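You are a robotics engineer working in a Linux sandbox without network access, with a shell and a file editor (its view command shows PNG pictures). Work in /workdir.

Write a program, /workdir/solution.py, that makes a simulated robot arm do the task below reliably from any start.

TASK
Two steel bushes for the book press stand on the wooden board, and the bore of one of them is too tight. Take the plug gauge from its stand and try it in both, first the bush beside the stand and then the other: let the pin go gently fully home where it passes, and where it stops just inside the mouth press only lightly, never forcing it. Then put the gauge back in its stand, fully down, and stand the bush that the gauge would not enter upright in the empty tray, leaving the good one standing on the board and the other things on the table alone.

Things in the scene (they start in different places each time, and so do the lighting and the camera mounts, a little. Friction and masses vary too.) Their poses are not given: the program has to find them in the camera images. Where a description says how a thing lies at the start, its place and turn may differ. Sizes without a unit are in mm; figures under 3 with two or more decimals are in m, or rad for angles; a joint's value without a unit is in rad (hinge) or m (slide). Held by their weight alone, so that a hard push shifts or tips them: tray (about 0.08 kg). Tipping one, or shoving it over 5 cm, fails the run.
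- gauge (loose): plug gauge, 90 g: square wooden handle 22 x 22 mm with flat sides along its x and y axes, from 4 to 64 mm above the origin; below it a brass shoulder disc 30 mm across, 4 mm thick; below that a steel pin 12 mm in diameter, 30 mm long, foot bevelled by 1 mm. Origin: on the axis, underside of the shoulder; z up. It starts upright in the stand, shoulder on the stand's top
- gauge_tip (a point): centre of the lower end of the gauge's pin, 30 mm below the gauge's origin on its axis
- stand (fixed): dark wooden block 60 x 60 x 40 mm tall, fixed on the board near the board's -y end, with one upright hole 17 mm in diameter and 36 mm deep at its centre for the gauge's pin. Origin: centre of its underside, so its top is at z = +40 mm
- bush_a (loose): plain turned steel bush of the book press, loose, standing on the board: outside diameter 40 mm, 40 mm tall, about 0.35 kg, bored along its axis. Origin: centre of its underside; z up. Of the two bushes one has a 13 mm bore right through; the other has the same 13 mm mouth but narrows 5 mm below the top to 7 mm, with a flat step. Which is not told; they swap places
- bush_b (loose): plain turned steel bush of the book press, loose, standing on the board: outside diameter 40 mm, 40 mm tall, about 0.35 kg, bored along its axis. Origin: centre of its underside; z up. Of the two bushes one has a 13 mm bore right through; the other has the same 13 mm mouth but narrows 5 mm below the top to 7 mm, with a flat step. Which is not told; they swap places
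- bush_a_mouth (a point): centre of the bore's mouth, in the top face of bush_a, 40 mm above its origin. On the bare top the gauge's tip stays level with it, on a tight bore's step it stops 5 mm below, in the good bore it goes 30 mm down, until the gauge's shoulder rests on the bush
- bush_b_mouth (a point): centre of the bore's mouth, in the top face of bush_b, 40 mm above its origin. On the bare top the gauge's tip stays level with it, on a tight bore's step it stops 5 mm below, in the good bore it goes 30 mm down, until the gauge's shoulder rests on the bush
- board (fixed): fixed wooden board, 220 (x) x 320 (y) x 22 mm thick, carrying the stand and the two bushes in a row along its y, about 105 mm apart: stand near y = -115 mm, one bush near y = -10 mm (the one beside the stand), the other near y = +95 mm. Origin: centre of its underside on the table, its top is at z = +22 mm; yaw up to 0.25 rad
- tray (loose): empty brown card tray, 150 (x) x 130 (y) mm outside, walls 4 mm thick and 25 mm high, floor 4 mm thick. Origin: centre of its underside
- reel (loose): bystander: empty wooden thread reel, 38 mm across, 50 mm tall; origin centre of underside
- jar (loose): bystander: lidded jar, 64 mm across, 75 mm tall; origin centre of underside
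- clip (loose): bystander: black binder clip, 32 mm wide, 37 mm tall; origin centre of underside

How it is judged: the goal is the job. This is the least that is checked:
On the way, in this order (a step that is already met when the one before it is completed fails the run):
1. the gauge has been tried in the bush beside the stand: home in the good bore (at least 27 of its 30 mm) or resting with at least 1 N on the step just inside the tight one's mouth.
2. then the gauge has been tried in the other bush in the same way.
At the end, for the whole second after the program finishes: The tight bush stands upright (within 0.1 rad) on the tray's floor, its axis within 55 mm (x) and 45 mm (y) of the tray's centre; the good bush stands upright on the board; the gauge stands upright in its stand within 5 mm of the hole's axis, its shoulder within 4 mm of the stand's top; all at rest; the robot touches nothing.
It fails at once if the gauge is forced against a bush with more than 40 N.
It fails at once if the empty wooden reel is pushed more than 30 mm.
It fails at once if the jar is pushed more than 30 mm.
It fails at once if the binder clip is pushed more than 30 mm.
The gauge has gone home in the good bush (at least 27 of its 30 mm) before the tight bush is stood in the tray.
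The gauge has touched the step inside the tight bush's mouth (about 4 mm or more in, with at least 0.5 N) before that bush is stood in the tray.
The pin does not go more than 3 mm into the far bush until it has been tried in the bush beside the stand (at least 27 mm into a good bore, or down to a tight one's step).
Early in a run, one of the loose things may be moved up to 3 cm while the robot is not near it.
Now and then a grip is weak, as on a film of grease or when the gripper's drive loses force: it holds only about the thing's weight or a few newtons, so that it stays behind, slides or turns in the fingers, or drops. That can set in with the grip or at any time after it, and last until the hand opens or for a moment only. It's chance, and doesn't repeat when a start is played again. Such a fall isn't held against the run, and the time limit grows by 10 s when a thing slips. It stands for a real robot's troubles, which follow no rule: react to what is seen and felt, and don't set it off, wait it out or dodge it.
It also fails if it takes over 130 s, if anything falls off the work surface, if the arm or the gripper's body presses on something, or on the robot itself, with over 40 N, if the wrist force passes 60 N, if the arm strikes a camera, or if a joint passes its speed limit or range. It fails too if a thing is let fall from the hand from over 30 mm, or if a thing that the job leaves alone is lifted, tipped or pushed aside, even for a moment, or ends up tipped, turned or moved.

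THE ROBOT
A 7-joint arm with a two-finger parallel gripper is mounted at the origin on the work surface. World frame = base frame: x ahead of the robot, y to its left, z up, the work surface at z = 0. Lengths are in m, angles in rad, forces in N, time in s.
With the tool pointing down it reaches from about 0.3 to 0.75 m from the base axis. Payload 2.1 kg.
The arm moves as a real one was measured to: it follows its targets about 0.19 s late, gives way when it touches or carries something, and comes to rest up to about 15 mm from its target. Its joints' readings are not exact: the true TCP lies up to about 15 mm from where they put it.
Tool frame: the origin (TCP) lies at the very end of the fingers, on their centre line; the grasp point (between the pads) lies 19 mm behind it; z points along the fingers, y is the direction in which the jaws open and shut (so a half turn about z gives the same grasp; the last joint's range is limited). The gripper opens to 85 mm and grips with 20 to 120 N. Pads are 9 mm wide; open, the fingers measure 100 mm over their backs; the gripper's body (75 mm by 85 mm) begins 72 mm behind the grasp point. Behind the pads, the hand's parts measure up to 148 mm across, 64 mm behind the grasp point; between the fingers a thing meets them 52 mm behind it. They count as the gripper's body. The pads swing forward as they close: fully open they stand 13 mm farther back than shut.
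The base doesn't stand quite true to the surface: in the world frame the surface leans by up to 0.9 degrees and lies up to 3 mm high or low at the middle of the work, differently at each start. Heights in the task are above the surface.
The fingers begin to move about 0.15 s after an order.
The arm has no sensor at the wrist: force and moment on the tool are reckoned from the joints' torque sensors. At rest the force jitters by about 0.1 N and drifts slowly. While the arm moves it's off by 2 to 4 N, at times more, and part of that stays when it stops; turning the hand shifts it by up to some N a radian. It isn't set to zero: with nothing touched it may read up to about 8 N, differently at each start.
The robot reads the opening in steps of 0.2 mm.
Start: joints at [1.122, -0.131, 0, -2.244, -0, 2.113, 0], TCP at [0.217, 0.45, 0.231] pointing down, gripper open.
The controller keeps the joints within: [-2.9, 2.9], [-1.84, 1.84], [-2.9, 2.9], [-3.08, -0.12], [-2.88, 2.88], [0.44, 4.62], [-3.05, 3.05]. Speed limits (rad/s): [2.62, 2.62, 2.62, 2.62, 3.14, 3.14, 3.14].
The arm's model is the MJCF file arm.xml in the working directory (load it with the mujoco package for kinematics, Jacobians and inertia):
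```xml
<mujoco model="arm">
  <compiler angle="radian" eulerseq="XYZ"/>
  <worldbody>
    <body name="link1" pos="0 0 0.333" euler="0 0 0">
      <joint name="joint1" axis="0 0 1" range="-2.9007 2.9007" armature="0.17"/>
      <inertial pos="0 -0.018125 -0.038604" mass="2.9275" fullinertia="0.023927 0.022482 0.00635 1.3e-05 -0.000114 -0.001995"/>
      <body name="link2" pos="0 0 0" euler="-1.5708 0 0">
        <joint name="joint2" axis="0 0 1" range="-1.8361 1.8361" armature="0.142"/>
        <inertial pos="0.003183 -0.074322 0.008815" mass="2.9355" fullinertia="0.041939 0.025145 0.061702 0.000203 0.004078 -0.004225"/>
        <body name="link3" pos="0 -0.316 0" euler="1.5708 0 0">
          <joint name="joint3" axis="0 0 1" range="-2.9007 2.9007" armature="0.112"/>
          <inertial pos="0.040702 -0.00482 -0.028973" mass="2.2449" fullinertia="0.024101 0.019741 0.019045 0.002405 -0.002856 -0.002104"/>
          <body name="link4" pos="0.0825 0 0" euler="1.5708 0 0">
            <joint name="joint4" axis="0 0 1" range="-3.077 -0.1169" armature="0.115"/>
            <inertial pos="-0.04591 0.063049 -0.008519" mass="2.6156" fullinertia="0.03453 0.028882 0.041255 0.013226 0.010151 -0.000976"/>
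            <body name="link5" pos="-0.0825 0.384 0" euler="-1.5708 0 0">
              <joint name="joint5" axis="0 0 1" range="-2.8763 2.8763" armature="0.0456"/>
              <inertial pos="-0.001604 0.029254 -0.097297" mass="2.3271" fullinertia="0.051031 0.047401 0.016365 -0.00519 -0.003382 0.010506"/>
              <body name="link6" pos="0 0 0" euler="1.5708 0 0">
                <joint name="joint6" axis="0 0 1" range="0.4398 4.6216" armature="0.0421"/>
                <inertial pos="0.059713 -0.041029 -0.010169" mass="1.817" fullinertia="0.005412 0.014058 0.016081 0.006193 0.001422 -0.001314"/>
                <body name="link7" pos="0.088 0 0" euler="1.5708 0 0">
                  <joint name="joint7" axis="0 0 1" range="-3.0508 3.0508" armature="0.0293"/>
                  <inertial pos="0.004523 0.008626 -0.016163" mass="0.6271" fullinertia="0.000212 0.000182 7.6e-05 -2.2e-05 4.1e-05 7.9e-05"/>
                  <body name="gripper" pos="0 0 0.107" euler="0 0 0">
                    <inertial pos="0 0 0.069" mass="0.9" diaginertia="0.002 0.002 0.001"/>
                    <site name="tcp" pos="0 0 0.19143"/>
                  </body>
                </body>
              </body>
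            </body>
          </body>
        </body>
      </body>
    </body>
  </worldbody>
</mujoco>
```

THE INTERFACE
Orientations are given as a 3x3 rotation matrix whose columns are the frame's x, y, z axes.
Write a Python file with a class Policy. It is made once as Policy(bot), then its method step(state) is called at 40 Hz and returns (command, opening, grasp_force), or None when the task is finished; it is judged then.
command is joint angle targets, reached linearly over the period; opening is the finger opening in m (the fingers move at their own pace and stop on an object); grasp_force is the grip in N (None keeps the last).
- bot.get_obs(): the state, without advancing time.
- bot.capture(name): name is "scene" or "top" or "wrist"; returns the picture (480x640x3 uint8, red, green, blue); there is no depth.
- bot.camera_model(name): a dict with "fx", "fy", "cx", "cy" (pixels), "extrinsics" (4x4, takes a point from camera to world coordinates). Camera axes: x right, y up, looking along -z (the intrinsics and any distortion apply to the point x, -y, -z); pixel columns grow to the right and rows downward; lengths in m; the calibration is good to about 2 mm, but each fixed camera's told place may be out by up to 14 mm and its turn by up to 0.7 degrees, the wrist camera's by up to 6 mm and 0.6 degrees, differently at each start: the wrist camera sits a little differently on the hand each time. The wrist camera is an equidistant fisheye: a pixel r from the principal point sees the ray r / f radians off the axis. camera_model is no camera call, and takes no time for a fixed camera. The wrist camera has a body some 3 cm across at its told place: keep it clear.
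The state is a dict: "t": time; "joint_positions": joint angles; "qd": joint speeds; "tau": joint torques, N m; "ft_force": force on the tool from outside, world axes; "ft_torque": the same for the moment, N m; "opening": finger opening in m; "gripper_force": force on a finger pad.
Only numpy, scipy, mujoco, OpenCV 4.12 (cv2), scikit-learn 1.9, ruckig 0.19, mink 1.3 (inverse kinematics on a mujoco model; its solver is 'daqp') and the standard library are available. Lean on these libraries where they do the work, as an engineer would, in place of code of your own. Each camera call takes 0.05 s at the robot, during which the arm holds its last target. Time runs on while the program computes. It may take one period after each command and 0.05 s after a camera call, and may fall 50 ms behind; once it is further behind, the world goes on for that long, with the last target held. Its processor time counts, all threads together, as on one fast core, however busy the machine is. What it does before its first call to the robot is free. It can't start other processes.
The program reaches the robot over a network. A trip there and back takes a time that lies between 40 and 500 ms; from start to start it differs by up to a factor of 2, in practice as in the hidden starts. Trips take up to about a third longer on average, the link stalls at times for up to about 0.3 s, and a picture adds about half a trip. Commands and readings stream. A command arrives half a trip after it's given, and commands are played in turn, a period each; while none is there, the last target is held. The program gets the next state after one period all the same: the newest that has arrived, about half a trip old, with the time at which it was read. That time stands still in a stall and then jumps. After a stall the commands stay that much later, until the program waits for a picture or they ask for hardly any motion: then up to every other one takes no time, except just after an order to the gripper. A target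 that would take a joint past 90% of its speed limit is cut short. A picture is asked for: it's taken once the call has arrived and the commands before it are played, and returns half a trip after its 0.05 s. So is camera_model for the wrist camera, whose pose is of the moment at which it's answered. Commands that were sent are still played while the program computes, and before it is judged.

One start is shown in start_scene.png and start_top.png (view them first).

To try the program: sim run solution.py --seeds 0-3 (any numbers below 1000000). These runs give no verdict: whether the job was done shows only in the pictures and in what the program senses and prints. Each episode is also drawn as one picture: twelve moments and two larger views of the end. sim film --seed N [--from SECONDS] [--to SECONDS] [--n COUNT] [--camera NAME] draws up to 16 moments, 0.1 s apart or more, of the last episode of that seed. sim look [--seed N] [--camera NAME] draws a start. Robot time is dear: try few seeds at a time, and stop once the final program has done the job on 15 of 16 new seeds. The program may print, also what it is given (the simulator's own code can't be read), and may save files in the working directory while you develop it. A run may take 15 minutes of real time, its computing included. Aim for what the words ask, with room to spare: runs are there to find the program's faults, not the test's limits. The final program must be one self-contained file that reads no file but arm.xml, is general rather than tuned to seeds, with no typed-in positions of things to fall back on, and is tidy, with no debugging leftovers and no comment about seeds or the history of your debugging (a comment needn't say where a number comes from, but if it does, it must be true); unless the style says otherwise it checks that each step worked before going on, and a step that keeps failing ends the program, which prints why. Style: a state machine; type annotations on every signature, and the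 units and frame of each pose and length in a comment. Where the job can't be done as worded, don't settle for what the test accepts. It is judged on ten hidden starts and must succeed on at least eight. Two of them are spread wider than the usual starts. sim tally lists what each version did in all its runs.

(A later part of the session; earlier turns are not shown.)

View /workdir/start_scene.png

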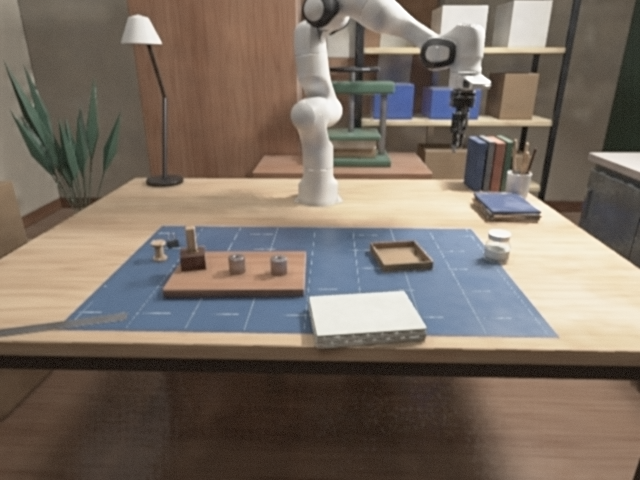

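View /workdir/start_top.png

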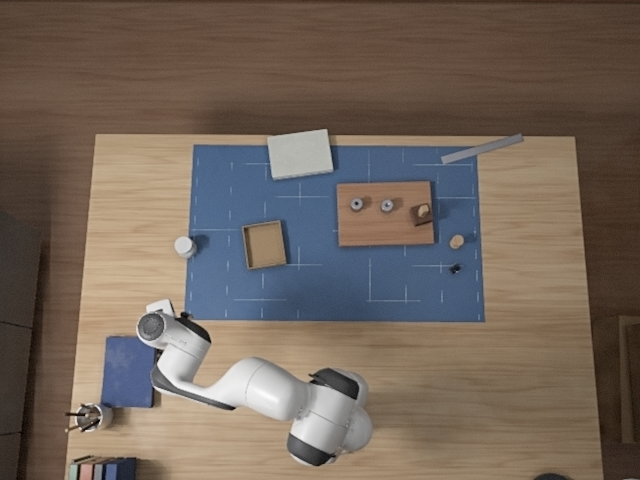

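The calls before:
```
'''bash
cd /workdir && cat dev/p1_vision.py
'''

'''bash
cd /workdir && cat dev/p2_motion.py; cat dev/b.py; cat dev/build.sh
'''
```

```text
"""Try two bushes with a plug gauge, put the gauge back and set the tight bush in the tray.

Units are m, rad, N and s unless a comment says otherwise. Poses are 4x4 matrices.
Frames:
  base   the robot's base.
  table  the base frame tilted and raised so that the work surface is z = 0. It is found
         with the wrist camera; positions of things and of the hand are all given in it.
  tool   origin at the TCP, z along the fingers, y along the jaws' travel.
  gauge  origin on the axis at the underside of the shoulder, z up the handle.
A "place" is (x, y, yaw) in the table frame.
"""
from __future__ import annotations

from collections import Counter
from dataclasses import dataclass, replace
from enum import Enum, auto
from typing import Any, Callable, Generator, Sequence

import cv2
import mink
import mujoco
import numpy as np
import ruckig
from scipy.ndimage import gaussian_filter1d, map_coordinates
from scipy.optimize import least_squares
from scipy.spatial.transform import Rotation

cv2.setNumThreads(1)

Array = np.ndarray
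Steps = Generator[None, None, Any]  # yields once per control period

PERIOD = 0.025  # s

# Heights above the work surface, m, table frame.
BOARD_TOP = 0.022
BUSH_TOP = 0.062
STAND_TOP = 0.062
TRAY_FLOOR = 0.004
# Sizes of the things, m.
BUSH_HEIGHT = 0.040
BUSH_WIDTH = 0.040
STEP_DEPTH = 0.005
PIN_LENGTH = 0.030
HANDLE_WIDTH = 0.022
HANDLE_TOP = 0.064  # above the gauge's origin
SHOULDER_TOP = 0.004  # above the gauge's origin
STAND_ALONG_BOARD = -0.115  # rough y of the stand in the board's frame
UPSIDE_DOWN = np.diag([1.0, -1.0, -1.0, 1.0])  # half a turn about x
GRASP_POINT = np.array([0.0, 0.0, -0.019])  # m, tool frame


class Failure(Exception):
    """A step that cannot be done; the message says why."""


# ------------------------------------------------------------------------------ geometry

def pose(position: Sequence[float], rotvec: Sequence[float] = (0.0, 0.0, 0.0)) -> Array:
    """Pose from a position (m) and a rotation vector (rad), in the caller's frame."""
    matrix = np.eye(4)
    matrix[:3, :3] = cv2.Rodrigues(np.asarray(rotvec, float))[0]
    matrix[:3, 3] = position
    return matrix


def pointing_down(xy: Sequence[float], z: float, yaw: float) -> Array:
    """Tool pose (table frame) with the fingers straight down and tool x at `yaw`."""
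    return pose((xy[0], xy[1], z), (0.0, 0.0, yaw)) @ UPSIDE_DOWN


def shifted(matrix: Array, offset: Sequence[float]) -> Array:
    """The pose moved by `offset` (m, in the frame in which the pose is given)."""
    return pose(offset) @ matrix


def apply(matrix: Array, points: Array) -> Array:
    """Points (m) taken from a pose's own frame to the frame in which it is given."""
    return points @ matrix[:3, :3].T + matrix[:3, 3]


def turned(xy: Array, yaw: float) -> Array:
    """Planar vectors turned by `yaw`."""
    c, s = np.cos(yaw), np.sin(yaw)
    return xy @ np.array([[c, s], [-s, c]])


def level_gap(first: Array, second: Array) -> float:
    """Distance (m) in x and y between two places."""
    return float(np.linalg.norm(first[:2] - second[:2]))


def at_height(xy: Array, z: float) -> Array:
    """Planar points (m) given the height z (m)."""
    return np.concatenate([xy, np.full(xy.shape[:-1] + (1,), z)], axis=-1)


# -------------------------------------------------------------------------------- vision

@dataclass
class View:
    """One picture with the model of the camera that took it."""

    image: Array  # float RGB
    lens: dict[str, Any]  # fx, fy, cx, cy in pixels
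    camera: Array  # camera pose, table frame
    fisheye: bool = False
    clear: Array | None = None  # 1 where the hand does not block the view
    joints: Array | None = None  # joint readings when it was taken

    def project(self, points: Array) -> Array:
        """Pixels (column, row) of points (m, table frame)."""
        local = (points - self.camera[:3, 3]) @ self.camera[:3, :3] * (1.0, -1.0, -1.0)
        if self.fisheye:
            radius = np.hypot(local[..., 0], local[..., 1]) + 1e-12
            scale = np.arctan2(radius, local[..., 2]) / radius
        else:
            scale = 1.0 / local[..., 2]
        focal = (self.lens["fx"], self.lens["fy"])
        return local[..., :2] * scale[..., None] * focal + (self.lens["cx"], self.lens["cy"])

    def on_plane(self, pixels: Array, z: float) -> Array:
        """Where the pixels' rays meet the level plane at height z: x, y in m, table frame."""
        flat = (pixels - (self.lens["cx"], self.lens["cy"])) / (self.lens["fx"], self.lens["fy"])
        if self.fisheye:
            angle = np.linalg.norm(flat, axis=-1, keepdims=True) + 1e-12
            flat = flat * np.tan(angle) / angle
        rays = at_height(flat * (1.0, -1.0), -1.0) @ self.camera[:3, :3].T
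        return self.camera[:2, 3] + rays[..., :2] * (z - self.camera[2, 3]) / rays[..., 2:]

    def sample(self, values: Array, pixels: Array) -> Array:
        """A one-channel image read at the pixels; NaN outside it and behind the hand."""
        if self.clear is not None:
            values = np.where(self.clear > 0, values, np.float32(np.nan))
        return map_coordinates(values, [pixels[..., 1], pixels[..., 0]], order=1, cval=np.nan)


def warmth(image: Array) -> Array:
    """High on wood and card, low on the blue mat."""
    return (image[..., 0] - image[..., 2]) / (image[..., 0] + image[..., 2] + 20.0)


def redness(image: Array) -> Array:
    """Like warmth, but linear in the pixel values, so that shading shifts no edge."""
    return (image[..., 0] - image[..., 2]) / 200.0


def greyness(image: Array) -> Array:
    """High on bare steel, low on anything coloured."""
    return -np.abs(warmth(image))


def colourlessness(image: Array) -> Array:
    """Like greyness, but not divided by the brightness, so that highlights shift no edge."""
    return -np.abs(redness(image))


def paleness(image: Array) -> Array:
    """High on the handle's pale, yellowish wood, even in shade; low on the redder woods."""
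    red, green, blue = cv2.split(np.log(image + 20.0))
    return 0.8 * np.sqrt(image[..., 1] / 255.0) + 1.2 * (green - 0.65 * red - 0.35 * blue)


@dataclass(frozen=True)
class Outline:
    """The level top of a thing: a rectangle, or a disc if `is_round`."""

    size: tuple[float, float]  # m, along its own x and y
    height: float  # m, table frame
    band: float  # m, width of the strips compared on either side of the edge
    cue: Callable[[Array], Array]  # image measure that is higher inside than outside
    edge_cue: Callable[[Array], Array]  # the same, for locating the edge finely
    contrast: float  # least step in `cue` for the thing to count as seen
    is_round: bool = False

    def raised(self, by: float) -> Outline:
        """The same outline, `by` (m) higher."""
        return replace(self, height=self.height + by)

    def distance(self, xy: Array, place: Array) -> Array:
        """Signed distance (m, positive outside) of points (m, table frame) from the edge."""
        local = turned(xy - place[:2], -place[2])
        if self.is_round:
            return np.linalg.norm(local, axis=-1) - self.size[0] / 2
        return np.max(np.abs(local) - np.array(self.size) / 2, axis=-1)

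    def edge(self, place: Array) -> tuple[Array, Array]:
        """Points along the edge (m, table frame) and their outward normals."""
        if self.is_round:
            angles = np.linspace(0.0, 2 * np.pi, 72, endpoint=False)
            normals = np.c_[np.cos(angles), np.sin(angles)]
            return place[:2] + normals * self.size[0] / 2, normals
        normals = np.repeat([[1.0, 0.0], [0.0, 1.0], [-1.0, 0.0], [0.0, -1.0]], 20, axis=0)
        along = np.tile(np.linspace(-0.8, 0.8, 20), 4)[:, None] * normals[:, ::-1]
        points = (normals + along) * np.array(self.size) / 2
        return place[:2] + turned(points, place[2]), turned(normals, place[2])


# Bevelled things show their outline a little below their top face.
BOARD = Outline((0.220, 0.320), BOARD_TOP - 0.001, 0.016, warmth, redness, 0.15)
TRAY = Outline((0.150, 0.130), 0.020, 0.016, warmth, redness, 0.12)
HANDLE = Outline((HANDLE_WIDTH, HANDLE_WIDTH), STAND_TOP + HANDLE_TOP - 0.001, 0.004,
                 paleness, paleness, 0.095)
HANDLE_OVER_WOOD = replace(HANDLE, contrast=0.06)
HANDLE_OVER_STEEL = replace(HANDLE, cue=warmth, edge_cue=redness, contrast=0.015)
BUSH = Outline((BUSH_WIDTH, BUSH_WIDTH), BUSH_TOP - 0.001, 0.007, greyness, colourlessness,
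               0.08, is_round=True)


def search(view: View, outline: Outline, centre: Array, reach: Sequence[float],
           yaws: Sequence[float] = (0.0,),
           allowed: Callable[[Array], Array] | None = None) -> Array | None:
    """Best place for the outline within `reach` (m, in x and y) of `centre` (m, table frame).

    The picture is redrawn as seen from above, and matched with the outline at each yaw.
    `allowed` may rule out centres. Returns None if nothing there looks like the thing.
    """
    cell = outline.band / 4  # m

    def grid(half: Array) -> Array:
        return np.moveaxis(np.mgrid[-half[0]:half[0] + 1, -half[1]:half[1] + 1], 0, -1) * cell

    margin = np.full(2, int((np.hypot(*outline.size) / 2 + outline.band) / cell))
    span = np.ceil(np.array(reach) / cell).astype(int)
    pixels = view.project(at_height(centre[:2] + grid(span + margin), outline.height))
    values = view.sample(outline.cue(view.image), pixels)
    seen = np.isfinite(values).astype(np.float32)
    values = np.nan_to_num(values).astype(np.float32)
    centres = centre[:2] + grid(span)
    permitted = allowed(centres) if allowed else True

    def strip_mean(strip: Array) -> tuple[Array, Array]:
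        kernel = (strip / strip.sum()).astype(np.float32)
        share = cv2.matchTemplate(seen, kernel, cv2.TM_CCORR)
        return cv2.matchTemplate(values, kernel, cv2.TM_CCORR) / np.maximum(share, 1e-3), share

    best, best_score = None, outline.contrast
    for yaw in yaws:
        distance = outline.distance(grid(margin), np.array([0.0, 0.0, yaw]))
        inside, share_in = strip_mean((distance < 0) & (distance > -outline.band))
        outside, share_out = strip_mean((distance > 0) & (distance < outline.band))
        share = np.minimum(share_in, share_out)
        score = (inside - outside) * np.clip(share / 0.4, 0.0, 1.0) * permitted
        peak = np.unravel_index(np.argmax(score), score.shape)
        if score[peak] > best_score:
            best, best_score = np.r_[centres[peak], yaw], score[peak]
    return best


def strongest_drop(view: View, values: Array, lines: Array) -> tuple[Array, Array]:
    """Pixel at which `values` falls fastest along each line of pixels, and the size of the fall.

    `lines` is (line, sample, 2). The fall is zero where a line shows no edge.
    """
    profiles = view.sample(values, lines)
    spacing = np.median(np.linalg.norm(lines[:, 1] - lines[:, 0], axis=-1))  # pixels
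    slopes = -gaussian_filter1d(profiles, 1.0 / spacing, axis=1, order=1, mode="nearest") / spacing
    whole = np.isfinite(slopes).all(axis=1)
    slopes = np.nan_to_num(slopes)
    peak = np.argmax(slopes, axis=1)
    rows = np.arange(len(lines))
    found = whole & (peak > 0) & (peak < lines.shape[1] - 1)
    return lines[rows, peak], slopes[rows, peak] * found


@dataclass
class Sighting:
    """One outline as found in one picture."""

    view: View
    outline: Outline
    place: Array
    height: float  # m, table frame, as judged from its apparent size
    pixels: Array  # along its edge


def refine(view: View, outline: Outline, place: Array | None,
           height_doubt: float = 0.0005) -> Sighting | None:
    """Fit the outline to its edges near `place`, its height known to `height_doubt` (m)."""
    if place is None:
        return None
    values = outline.edge_cue(view.image)
    tolerance = outline.band / 10  # m
    fit = np.r_[place, outline.height]
    for reach in (outline.band * 0.6, outline.band * 0.35):
        points, normals = outline.edge(fit[:3])
        lines = points[:, None] + normals[:, None] * np.linspace(-reach, reach, 61)[:, None]
        pixels, drop = strongest_drop(view, values, view.project(at_height(lines, fit[3])))
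        usable = drop > max(0.3 * np.percentile(drop, 85), 0.004)
        if not outline.is_round:  # a side that faces the camera hides the top's edge
            usable &= np.sum((view.camera[:2, 3] - points) * normals, axis=1) < 0.004
        pixels = pixels[usable]
        if len(pixels) < 16:
            return None

        def misfit(p: Array) -> Array:
            return outline.distance(view.on_plane(pixels, p[3]), p[:3]) / tolerance

        def residuals(p: Array) -> Array:
            edges = misfit(p)
            return np.r_[edges / (1.0 + 4.0 * edges ** 2) ** 0.35, (p[:3] - place) * (20, 20, 1),
                         (p[3] - outline.height) / height_doubt]

        fit = least_squares(residuals, fit, method="lm", ftol=1e-4,
                            x_scale=(1e-3, 1e-3, 1e-2, 1e-3)).x
        pixels = pixels[np.abs(misfit(fit)) < 1.5]
    return Sighting(view, outline, fit[:3], fit[3], pixels) if len(pixels) >= 16 else None


SMALLEST_TURN = 0.035  # rad; a smaller turn in the fingers cannot be told from a slide


def slipped(held: Array, slide: float, turn: float) -> Array:
    """The gauge's pose (tool frame) after sliding out (m) and turning between the pads (rad)."""
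    return pose(GRASP_POINT, (0.0, turn, 0.0)) @ shifted(held, (0.0, 0.0, slide) - GRASP_POINT)


# Lines on the held gauge that cross the wrist picture (m, gauge frame, allowing for rounded
# corners): the two that bound the yellow of the shoulder, and the far side of the handle's top.
GAUGE_EDGES = np.array([[(-np.sqrt(0.0146 ** 2 - y ** 2), y, 0.0),
                         (-0.0098, y, SHOULDER_TOP),
                         (0.0103, y, HANDLE_TOP - 0.0003)]
                        for y in np.linspace(-0.006, 0.006, 7)]).swapaxes(0, 1)


def gauge_fit(view: View, edges: Array) -> tuple[Array, Array]:
    """How well each of some guesses at GAUGE_EDGES (m, table frame) fits the picture.

    Returns a score for each guess, and the sharpness of the handle's top alone.
    """
    red, green, blue = cv2.split(np.log(cv2.GaussianBlur(view.image, (0, 0), 1.0) + 20.0))
    colour = np.dstack([green, 3 * (red - green), 3 * (green - blue)])
    pixels = view.project(edges).astype(np.float32)
    slopes = cv2.remap(np.gradient(colour, axis=0), pixels.reshape(len(pixels), -1, 2), None,
                       cv2.INTER_LINEAR).reshape(pixels.shape[:-1] + (3,)).mean(axis=-2)
    strengths = np.array([slopes[..., 0, 2], -slopes[..., 1, 2],
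                          np.linalg.norm(slopes[..., 2, :], axis=-1)])
    score = np.log(np.maximum(strengths, 0.0) / (np.abs(strengths) + 0.06) + 0.1).sum(axis=0)
    return score, strengths[2]


def sharpest_near(values: Array, sharpness: Array, index: int, window: float) -> float:
    """The value, within `window` of values[index], at which the sharpness peaks."""
    weights = np.where(np.abs(values - values[index]) < window, sharpness, 0.0) ** 4
    return float(np.average(values, weights=weights + 1e-20))


def measure_offset(view: View, tool: Array, held: Array) -> float:
    """How far (m) along tool x a gauge that has not slipped lies from `held` (tool frame).

    `tool` is the tool pose (table frame) in the picture.
    """
    offsets = np.arange(-0.004, 0.0041, 0.0002)
    edges = apply(held, GAUGE_EDGES) + offsets[:, None, None, None] * (1.0, 0.0, 0.0)
    score, sharpness = gauge_fit(view, apply(tool, edges))
    return sharpest_near(offsets, sharpness, np.argmax(score), 0.0013)


def measure_slip(view: View, tool: Array, held: Array, expected: Array) -> Array:
    """How far the gauge has slid out (m) and turned (rad) from `held` (tool frame).

    The `expected` slip is favoured. `tool` is the tool pose (table frame) in the picture.
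    """
    slides, turns = np.arange(-0.020, 0.0481, 0.0005), np.arange(-0.4, 0.401, 0.01)
    edges = apply(held, GAUGE_EDGES) + slides[:, None, None, None] * (0.0, 0.0, 1.0) - GRASP_POINT
    score, sharpness = gauge_fit(view, np.array(
        [apply(tool @ pose(GRASP_POINT, (0.0, turn, 0.0)), edges) for turn in turns]))
    new_turn = np.abs(turns[:, None] - expected[1])
    surprise = np.hypot((slides - expected[0]) / 0.003, new_turn / 0.04)
    score -= 0.5 * np.minimum(surprise, 1.0) ** 2 + np.minimum(6.0 * new_turn, 0.6)
    row, column = np.unravel_index(np.argmax(score), score.shape)
    if new_turn[row, 0] < SMALLEST_TURN:
        row = np.argmin(new_turn)
    return np.array([sharpest_near(slides, sharpness[row], column, 0.0026), turns[row]])


def hand_mask(polygon: Sequence[Sequence[int]]) -> Array:
    """Wrist-picture mask that is 0 inside the polygon (pixels) and 1 elsewhere."""
    return cv2.fillPoly(np.ones((480, 640), np.uint8), [np.array(polygon, np.int32)], 0)


CLEAR_OF_OPEN_HAND = hand_mask([(0, 480), (70, 345), (150, 335), (215, 280), (275, 280),
                                (270, 370), (320, 392), (455, 392), (465, 365), (435, 280),
                                (500, 280), (570, 325), (640, 325), (640, 480)])
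CLEAR_OF_FULL_HAND = hand_mask([(40, 480), (220, 325), (275, 310), (290, 235), (420, 235),
                                (450, 315), (520, 320), (640, 390), (640, 480)])


# ---------------------------------------------------------------------------- kinematics

class Calibration:
    """Corrections to the told geometry, as one vector (see SPREAD for its layout)."""

    # Expected size of each: offsets of joints 2 to 6 (rad); the table's height (m) and
    # lean (rad, about x and y) in the base frame; the wrist camera's shift (m) and turn
    # (rad) in the tool frame.
    SPREAD = np.array([0.006] * 5 + [0.003, 0.008, 0.008] + [0.003, 0.003, 0.0005] + [0.006] * 3)

    def __init__(self, values: Array) -> None:
        self.values = v = values
        self.joint_offsets = np.r_[0.0, v[:5], 0.0]
        self.table = pose((0.0, 0.0, v[5]), (v[6], v[7], 0.0))  # base frame
        self.to_table = np.linalg.inv(self.table)

    def mount(self, told: Array) -> Array:
        """The wrist camera's pose in the tool frame, from the told one."""
        corrected = pose((0.0, 0.0, 0.0), self.values[11:14]) @ told
        corrected[:3, 3] = told[:3, 3] + self.values[8:11]
        return corrected


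class Kinematics:
    """The arm's model, between joint readings and tool poses in the table frame."""

    def __init__(self) -> None:
        self.model = mujoco.MjModel.from_xml_path("arm.xml")
        self.data = mujoco.MjData(self.model)
        self.calibration = Calibration(np.zeros_like(Calibration.SPREAD))
        self.configuration = mink.Configuration(self.model)
        self.tool_task = mink.FrameTask("tcp", "site", position_cost=1.0, orientation_cost=0.5)
        self.elbow_task = mink.PostureTask(self.model, cost=[0, 0, 1.0, 0, 0, 0, 0])

    def tool(self, joints: Array, calibration: Calibration | None = None) -> Array:
        """Tool pose (table frame) for the joint readings."""
        calibration = calibration or self.calibration
        self.data.qpos[:] = joints + calibration.joint_offsets
        mujoco.mj_kinematics(self.model, self.data)
        in_base = np.eye(4)
        in_base[:3, :3] = self.data.site_xmat[0].reshape(3, 3)
        in_base[:3, 3] = self.data.site_xpos[0]
        return calibration.to_table @ in_base

    def joints_for(self, tool: Array, near: Array) -> Array:
        """Joint readings near `near` that give the tool pose (table frame); joint 3 is kept."""
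        offsets = self.calibration.joint_offsets
        self.configuration.update(near + offsets)
        self.elbow_task.set_target(near + offsets)
        self.tool_task.set_target(mink.SE3.from_matrix(self.calibration.table @ tool))
        for _ in range(10):
            step = mink.solve_ik(self.configuration, [self.tool_task, self.elbow_task], 1.0,
                                 "daqp", damping=1e-6)
            self.configuration.integrate_inplace(step, 1.0)
            if np.abs(step).max() < 2e-3:
                return self.configuration.q - offsets
        raise Failure(f"the arm cannot reach {tool[:3, 3].round(3)}")

    def flange_jacobian(self, joints: Array) -> Array:
        """6x7 Jacobian of the flange, base frame."""
        self.tool(joints)
        mujoco.mj_comPos(self.model, self.data)
        jacobian = np.zeros((6, 7))
        mujoco.mj_jacBody(self.model, self.data, jacobian[:3], jacobian[3:],
                          self.model.body("gripper").id)
        return jacobian

    def inertia(self, joints: Array) -> Array:
        """7x7 joint-space inertia, kg m^2."""
        self.tool(joints)
        mujoco.mj_comPos(self.model, self.data)
        mujoco.mj_makeM(self.model, self.data)
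        columns = np.zeros((7, 7))
        for column, unit in zip(columns, np.eye(7)):
            mujoco.mj_mulM(self.model, self.data, column, unit)
        return columns


def calibrate(kinematics: Kinematics, told_mount: Array,
              sightings: list[Sighting]) -> tuple[Calibration, Array, float]:
    """Fit the calibration to sightings of one fixed thing from several poses of the hand.

    `told_mount` is the camera's told pose in the tool frame. Returns the calibration,
    the thing's place and the median misfit of its edges (m).
    """
    count = len(Calibration.SPREAD)
    edge_noise = 0.0005  # m

    def unpack(x: Array) -> tuple[Calibration, Array]:
        return (Calibration(x[:count] * Calibration.SPREAD),
                sightings[-1].place + x[count:] * (0.003, 0.003, 0.02))

    def misfits(x: Array) -> Array:
        calibration, place = unpack(x)
        mount = calibration.mount(told_mount)
        distances = []
        for s in sightings:
            view = replace(s.view, camera=kinematics.tool(s.view.joints, calibration) @ mount)
            distances.append(s.outline.distance(view.on_plane(s.pixels, s.outline.height), place))
        return np.concatenate(distances)

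    def residuals(x: Array) -> Array:
        edges = misfits(x) / edge_noise
        return np.r_[edges / (1.0 + edges ** 2) ** 0.25, x[:count]]

    solution = least_squares(residuals, np.zeros(count + 3), method="lm", ftol=1e-4,
                             x_scale=1.0).x
    return *unpack(solution), float(np.median(np.abs(misfits(solution))))
```

```text


# -------------------------------------------------------------------------------- motion

class Arm:
    """Moves the arm, making up for its soft springs and its joints' dry friction.

    The drives act as springs and dampers towards their targets, so a torque is asked for
    by offsetting the target. Each joint is given the torque at which it starts to slide
    the way it has to go; these torques are learnt from where the arm comes to rest.
    """

    JOINT_SPRINGS = np.diag([40.0, 30.0, 50.0, 25.0, 35.0, 25.0, 10.0])  # N m / rad
    JOINT_DAMPERS = np.diag([4.0, 6.0, 5.0, 5.0, 3.0, 2.0, 1.0])  # N m s / rad
    FLANGE_SPRINGS = np.diag([400.0] * 3 + [15.0] * 3)  # N / m, N m / rad
    FLANGE_DAMPERS = np.diag([37.0] * 3 + [2.0] * 3)  # N s / m, N m s / rad
    # First guesses of the torques (N m) at which each joint slides backwards and forwards.
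    SLIDING_TORQUES = np.array([[-0.90, -1.78, -0.45, -0.68, -1.00, -0.46, -0.36],
                                [0.72, 0.57, 0.60, 1.20, 1.07, 0.79, 0.45]])

    def __init__(self, kinematics: Kinematics) -> None:
        self.kinematics = kinematics
        self.state: dict[str, Any] = {}
        self.reference = np.zeros(7)  # joint readings that are wanted now
        self.velocity = np.zeros(7)  # of the reference, rad/s
        self.target = np.zeros(7)  # what is sent to the drives
        self.sliding = self.SLIDING_TORQUES.copy()
        self.direction = np.zeros(7)  # -1..1, the way each joint was last asked to go
        self.payload = 0.0  # weight in the hand, N
        self.opening = 0.085  # m
        self.round_trip = 0.5  # s
        self.forces: list[Array] = []  # the latest readings, N, base frame

    def update(self, state: dict[str, Any]) -> None:
        if not self.state:
            self.reference = np.array(state["joint_positions"])
            self.target = self.reference.copy()
        self.state = state
        self.forces = self.forces[-7:] + [np.array(state["ft_force"])]

    @property
    def joints(self) -> Array:
        return np.array(self.state["joint_positions"])

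    @property
    def tool(self) -> Array:
        """Measured tool pose, table frame."""
        return self.kinematics.tool(self.joints)

    @property
    def wanted(self) -> Array:
        """Reference tool pose, table frame."""
        return self.kinematics.tool(self.reference)

    @property
    def force(self) -> Array:
        """Smoothed force on the tool (N, base frame); it has an unknown offset."""
        return np.mean(self.forces, axis=0)

    def _drive_model(self, joints: Array) -> tuple[Array, Array, Array]:
        """Joint-space stiffness and damping, and the torque that holds the payload."""
        jacobian = self.kinematics.flange_jacobian(joints)
        return (self.JOINT_SPRINGS + jacobian.T @ self.FLANGE_SPRINGS @ jacobian,
                self.JOINT_DAMPERS + jacobian.T @ self.FLANGE_DAMPERS @ jacobian,
                jacobian[2] * self.payload)

    def _track(self, reference: Array) -> None:
        """Set this period's target so that the joints follow `reference`."""
        change = reference - self.reference
        velocity = change / PERIOD
        acceleration = np.clip((velocity - self.velocity) / PERIOD, -3.0, 3.0)
        self.reference, self.velocity = reference, velocity
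        self.direction = np.clip(self.direction + change / 2e-4, -1.0, 1.0)
        stiffness, damping, weight = self._drive_model(reference)
        friction = self.sliding.mean(axis=0) + self.direction * np.ptp(self.sliding, axis=0) / 2
        torque = (friction + weight + damping @ velocity
                  + self.kinematics.inertia(reference) @ acceleration)
        self.target = reference + np.linalg.solve(stiffness, torque)

    def hold(self, seconds: float) -> Steps:
        for _ in range(round(seconds / PERIOD)):
            self._track(self.reference)
            yield

    def follow(self, tool: Array) -> Steps:
        """Aim at a tool pose (table frame) for one period."""
        self._track(self.kinematics.joints_for(tool, self.reference))
        yield

    def move(self, goal: Array, speed: float = 0.3,
             stop: Callable[[], bool] | None = None) -> Steps:
        """Go straight to a tool pose (table frame) at up to `speed` (m/s).

        Returns False if `stop` cut the move short.
        """
        start = self.wanted
        travel = goal[:3, 3] - start[:3, 3]
        turn = Rotation.from_matrix(goal[:3, :3] @ start[:3, :3].T).as_rotvec()
        length = max(np.linalg.norm(travel), 0.2 * np.linalg.norm(turn), 1e-4)  # m
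        request = ruckig.InputParameter(1)
        request.current_position, request.target_position = [0.0], [length]
        request.max_velocity, request.max_acceleration = [speed], [min(0.7, 6 * speed)]
        request.max_jerk = [min(3.0, 30 * speed)]
        profile = ruckig.Trajectory(1)
        ruckig.Ruckig(1).calculate(request, profile)
        for tick in range(1, int(profile.duration / PERIOD) + 2):
            if stop and stop():
                self.velocity = np.zeros(7)
                return False
            share = profile.at_time(min(tick * PERIOD, profile.duration))[0][0] / length
            waypoint = pose((0.0, 0.0, 0.0), share * turn) @ start
            waypoint[:3, 3] = start[:3, 3] + share * travel
            yield from self.follow(waypoint)
        return True

    def rest(self) -> Steps:
        """Wait until the commands sent have been played and the readings stand still."""
        since = self.state["t"]
        yield from self.hold(self.round_trip)
        history: list[tuple[float, Array]] = []
        while self.state["t"] < since + self.round_trip + 1.5:
            now = self.state["t"]
            history.append((now, self.tool[:3, 3]))
            earlier = [position for t, position in history if t <= now - 0.12]
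            if (earlier and now > since + self.round_trip + 0.25
                    and np.linalg.norm(history[-1][1] - earlier[-1]) < 1e-4):
                return
            yield from self.hold(PERIOD)

    def rebase(self) -> None:
        """Take the place where the arm stands as the reference, with no joint pushed."""
        self.reference = self.joints
        self.velocity = np.zeros(7)
        self.direction = np.zeros(7)

    def lower(self, distance: float, speed: float, force_limit: float) -> Steps:
        """Aim `distance` (m) farther down, stopping if pushed back by `force_limit` (N).

        Returns how far (m) the hand is then held above where it is aimed.
        """
        baseline = self.force[2]

        def is_blocked() -> bool:
            return self.force[2] - baseline > force_limit

        yield from self.move(shifted(self.wanted, (0.0, 0.0, -distance)), speed, is_blocked)
        yield from self.rest()
        return self.tool[2, 3] - self.wanted[2, 3]

    def rise_to(self, z: float, speed: float) -> Steps:
        """Go straight up until the TCP is at least at height z (m, table frame)."""
        if z > self.wanted[2, 3]:
            yield from self.move(shifted(self.wanted, (0.0, 0.0, z - self.wanted[2, 3])), speed)

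    def stir(self, radius: float) -> Steps:
        """Press very lightly and spiral out to `radius` (m) until the hand sinks into a hole."""
        start = self.tool
        yield from self.rise_to(start[2, 3] - 0.004, 0.05)
        centre, ticks, turns = self.wanted, 160, 4
        for share in np.arange(1, ticks + 1) / ticks:
            if self.tool[2, 3] < start[2, 3] - 0.002:
                break
            offset = turned(np.array([radius * np.sqrt(share), 0.0]), 2 * np.pi * turns * share)
            yield from self.follow(shifted(centre, np.r_[offset, 0.0]))
        yield from self.move(centre, 0.05)
        yield from self.rest()
        self.rebase()

    def set_fingers(self, opening: float) -> Steps:
        """Order an opening (m) and wait until the fingers have stopped."""
        self.opening = opening
        since = changed = self.state["t"]
        last = self.state["opening"]
        while (self.state["t"] < max(since + self.round_trip + 0.5, changed + 0.2)
               and self.state["t"] < since + 3.0):
            if abs(self.state["opening"] - last) > 0.0005:
                last, changed = self.state["opening"], self.state["t"]
            yield from self.hold(PERIOD)

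    def _learn(self, before: Array) -> None:
        """Update the sliding torques after a short, free move that began at `before`."""
        stiffness, _, weight = self._drive_model(self.joints)
        applied = stiffness @ (self.target - self.joints) - weight
        width = np.ptp(self.SLIDING_TORQUES, axis=0)
        for joint in np.flatnonzero(np.abs(self.direction) > 0.99):
            way = np.sign(self.direction[joint])
            side = int(way > 0)
            if way * (self.joints - before)[joint] > 1.5e-4:
                torque = applied[joint]
            else:  # it stuck, so it needs more than it was given
                torque = way * max(way * applied[joint], way * self.sliding[side, joint])
                torque += way * 0.04 * width[joint]
            first_guess = self.SLIDING_TORQUES[side, joint]
            self.sliding[side, joint] = first_guess + np.clip(
                torque - first_guess, -0.5 * width[joint], 0.5 * width[joint])

    def settle(self, goal: Array, tolerance: float, reach: float = 0.0, tries: int = 5) -> Steps:
        """From rest, bring the tool to `goal` (table frame) by short moves.

        `tolerance` (m) is the level error allowed at `reach` (m) beyond the TCP.
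        Returns the error that is left (m).
        """
        point = np.array([0.0, 0.0, reach])
        for attempt in range(tries + 1):
            tool = self.tool
            error = apply(tool, point) - apply(goal, point)
            miss = max(np.linalg.norm(error[:2]), abs(error[2]) / 3)
            is_square = np.linalg.norm(tool[:3, 2] - goal[:3, 2]) < 0.005
            if (miss < tolerance and is_square) or attempt == tries:
                return miss
            self.rebase()
            before = self.joints
            yield from self.move(shifted(tool, -error) if is_square else goal, 0.05)
            yield from self.rest()
            self._learn(before)
import sys,pickle,time,glob; sys.path.insert(0,'.')
from solution import *
np.set_printoptions(precision=1,suppress=True,linewidth=220)
lens=dict(fx=430.845,fy=430.845,cx=314.609,cy=236.059);K=Kinematics();R=[]
for f in sorted(glob.glob('data/run_*')):
  if '54406' in f or '13986' in f: continue
  log,pics=pickle.load(open(f,'rb'));K.calibration=Calibration(pics[-1]['cal']);h=None;o=[];sl=[]
  for i,p in enumerate(pics[:-1]):
    if not .015<p['obs']['opening']<.025: h=None;continue
    T=K.tool(p['obs']['joint_positions']);v=View(p['im'].astype(np.float32),lens,T@K.calibration.mount(p['told']),True)
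    if h is None:
        h=pics[i+1]['held']
        if h[2,2]>0: h=None;continue
        dx=measure_offset(v,T,h);h=shifted(h,(dx,0,0));o.append('dx %.1f'%(dx*1e3))
    s=measure_slip(v,T,h,np.zeros(2));sl.append('%.1f'%(s[0]*1e3)+('/%.2f'%s[1] if abs(s[1])>.001 else ''))
    tip=apply(T@h,TIP)
    if abs(tip[2]-.067)<.002 and abs(s[0])<.004:
        r=refine(v,BUSH,np.r_[tip[:2],0])
        if r and len(r.pixels)>=35: e=(T[:2,:2].T@(r.place[:2]-tip[:2]))*1e3;o.append(e);R.append(e)
  print(f[9:-4],*o,'|',*sl)
print(np.mean(R,0),np.std(R,0))
cd /workdir; cat dev/p1_vision.py dev/p2_motion.py dev/p3_task.py > solution.py; cat solution.py dev/rec.py > dev/run.py
```

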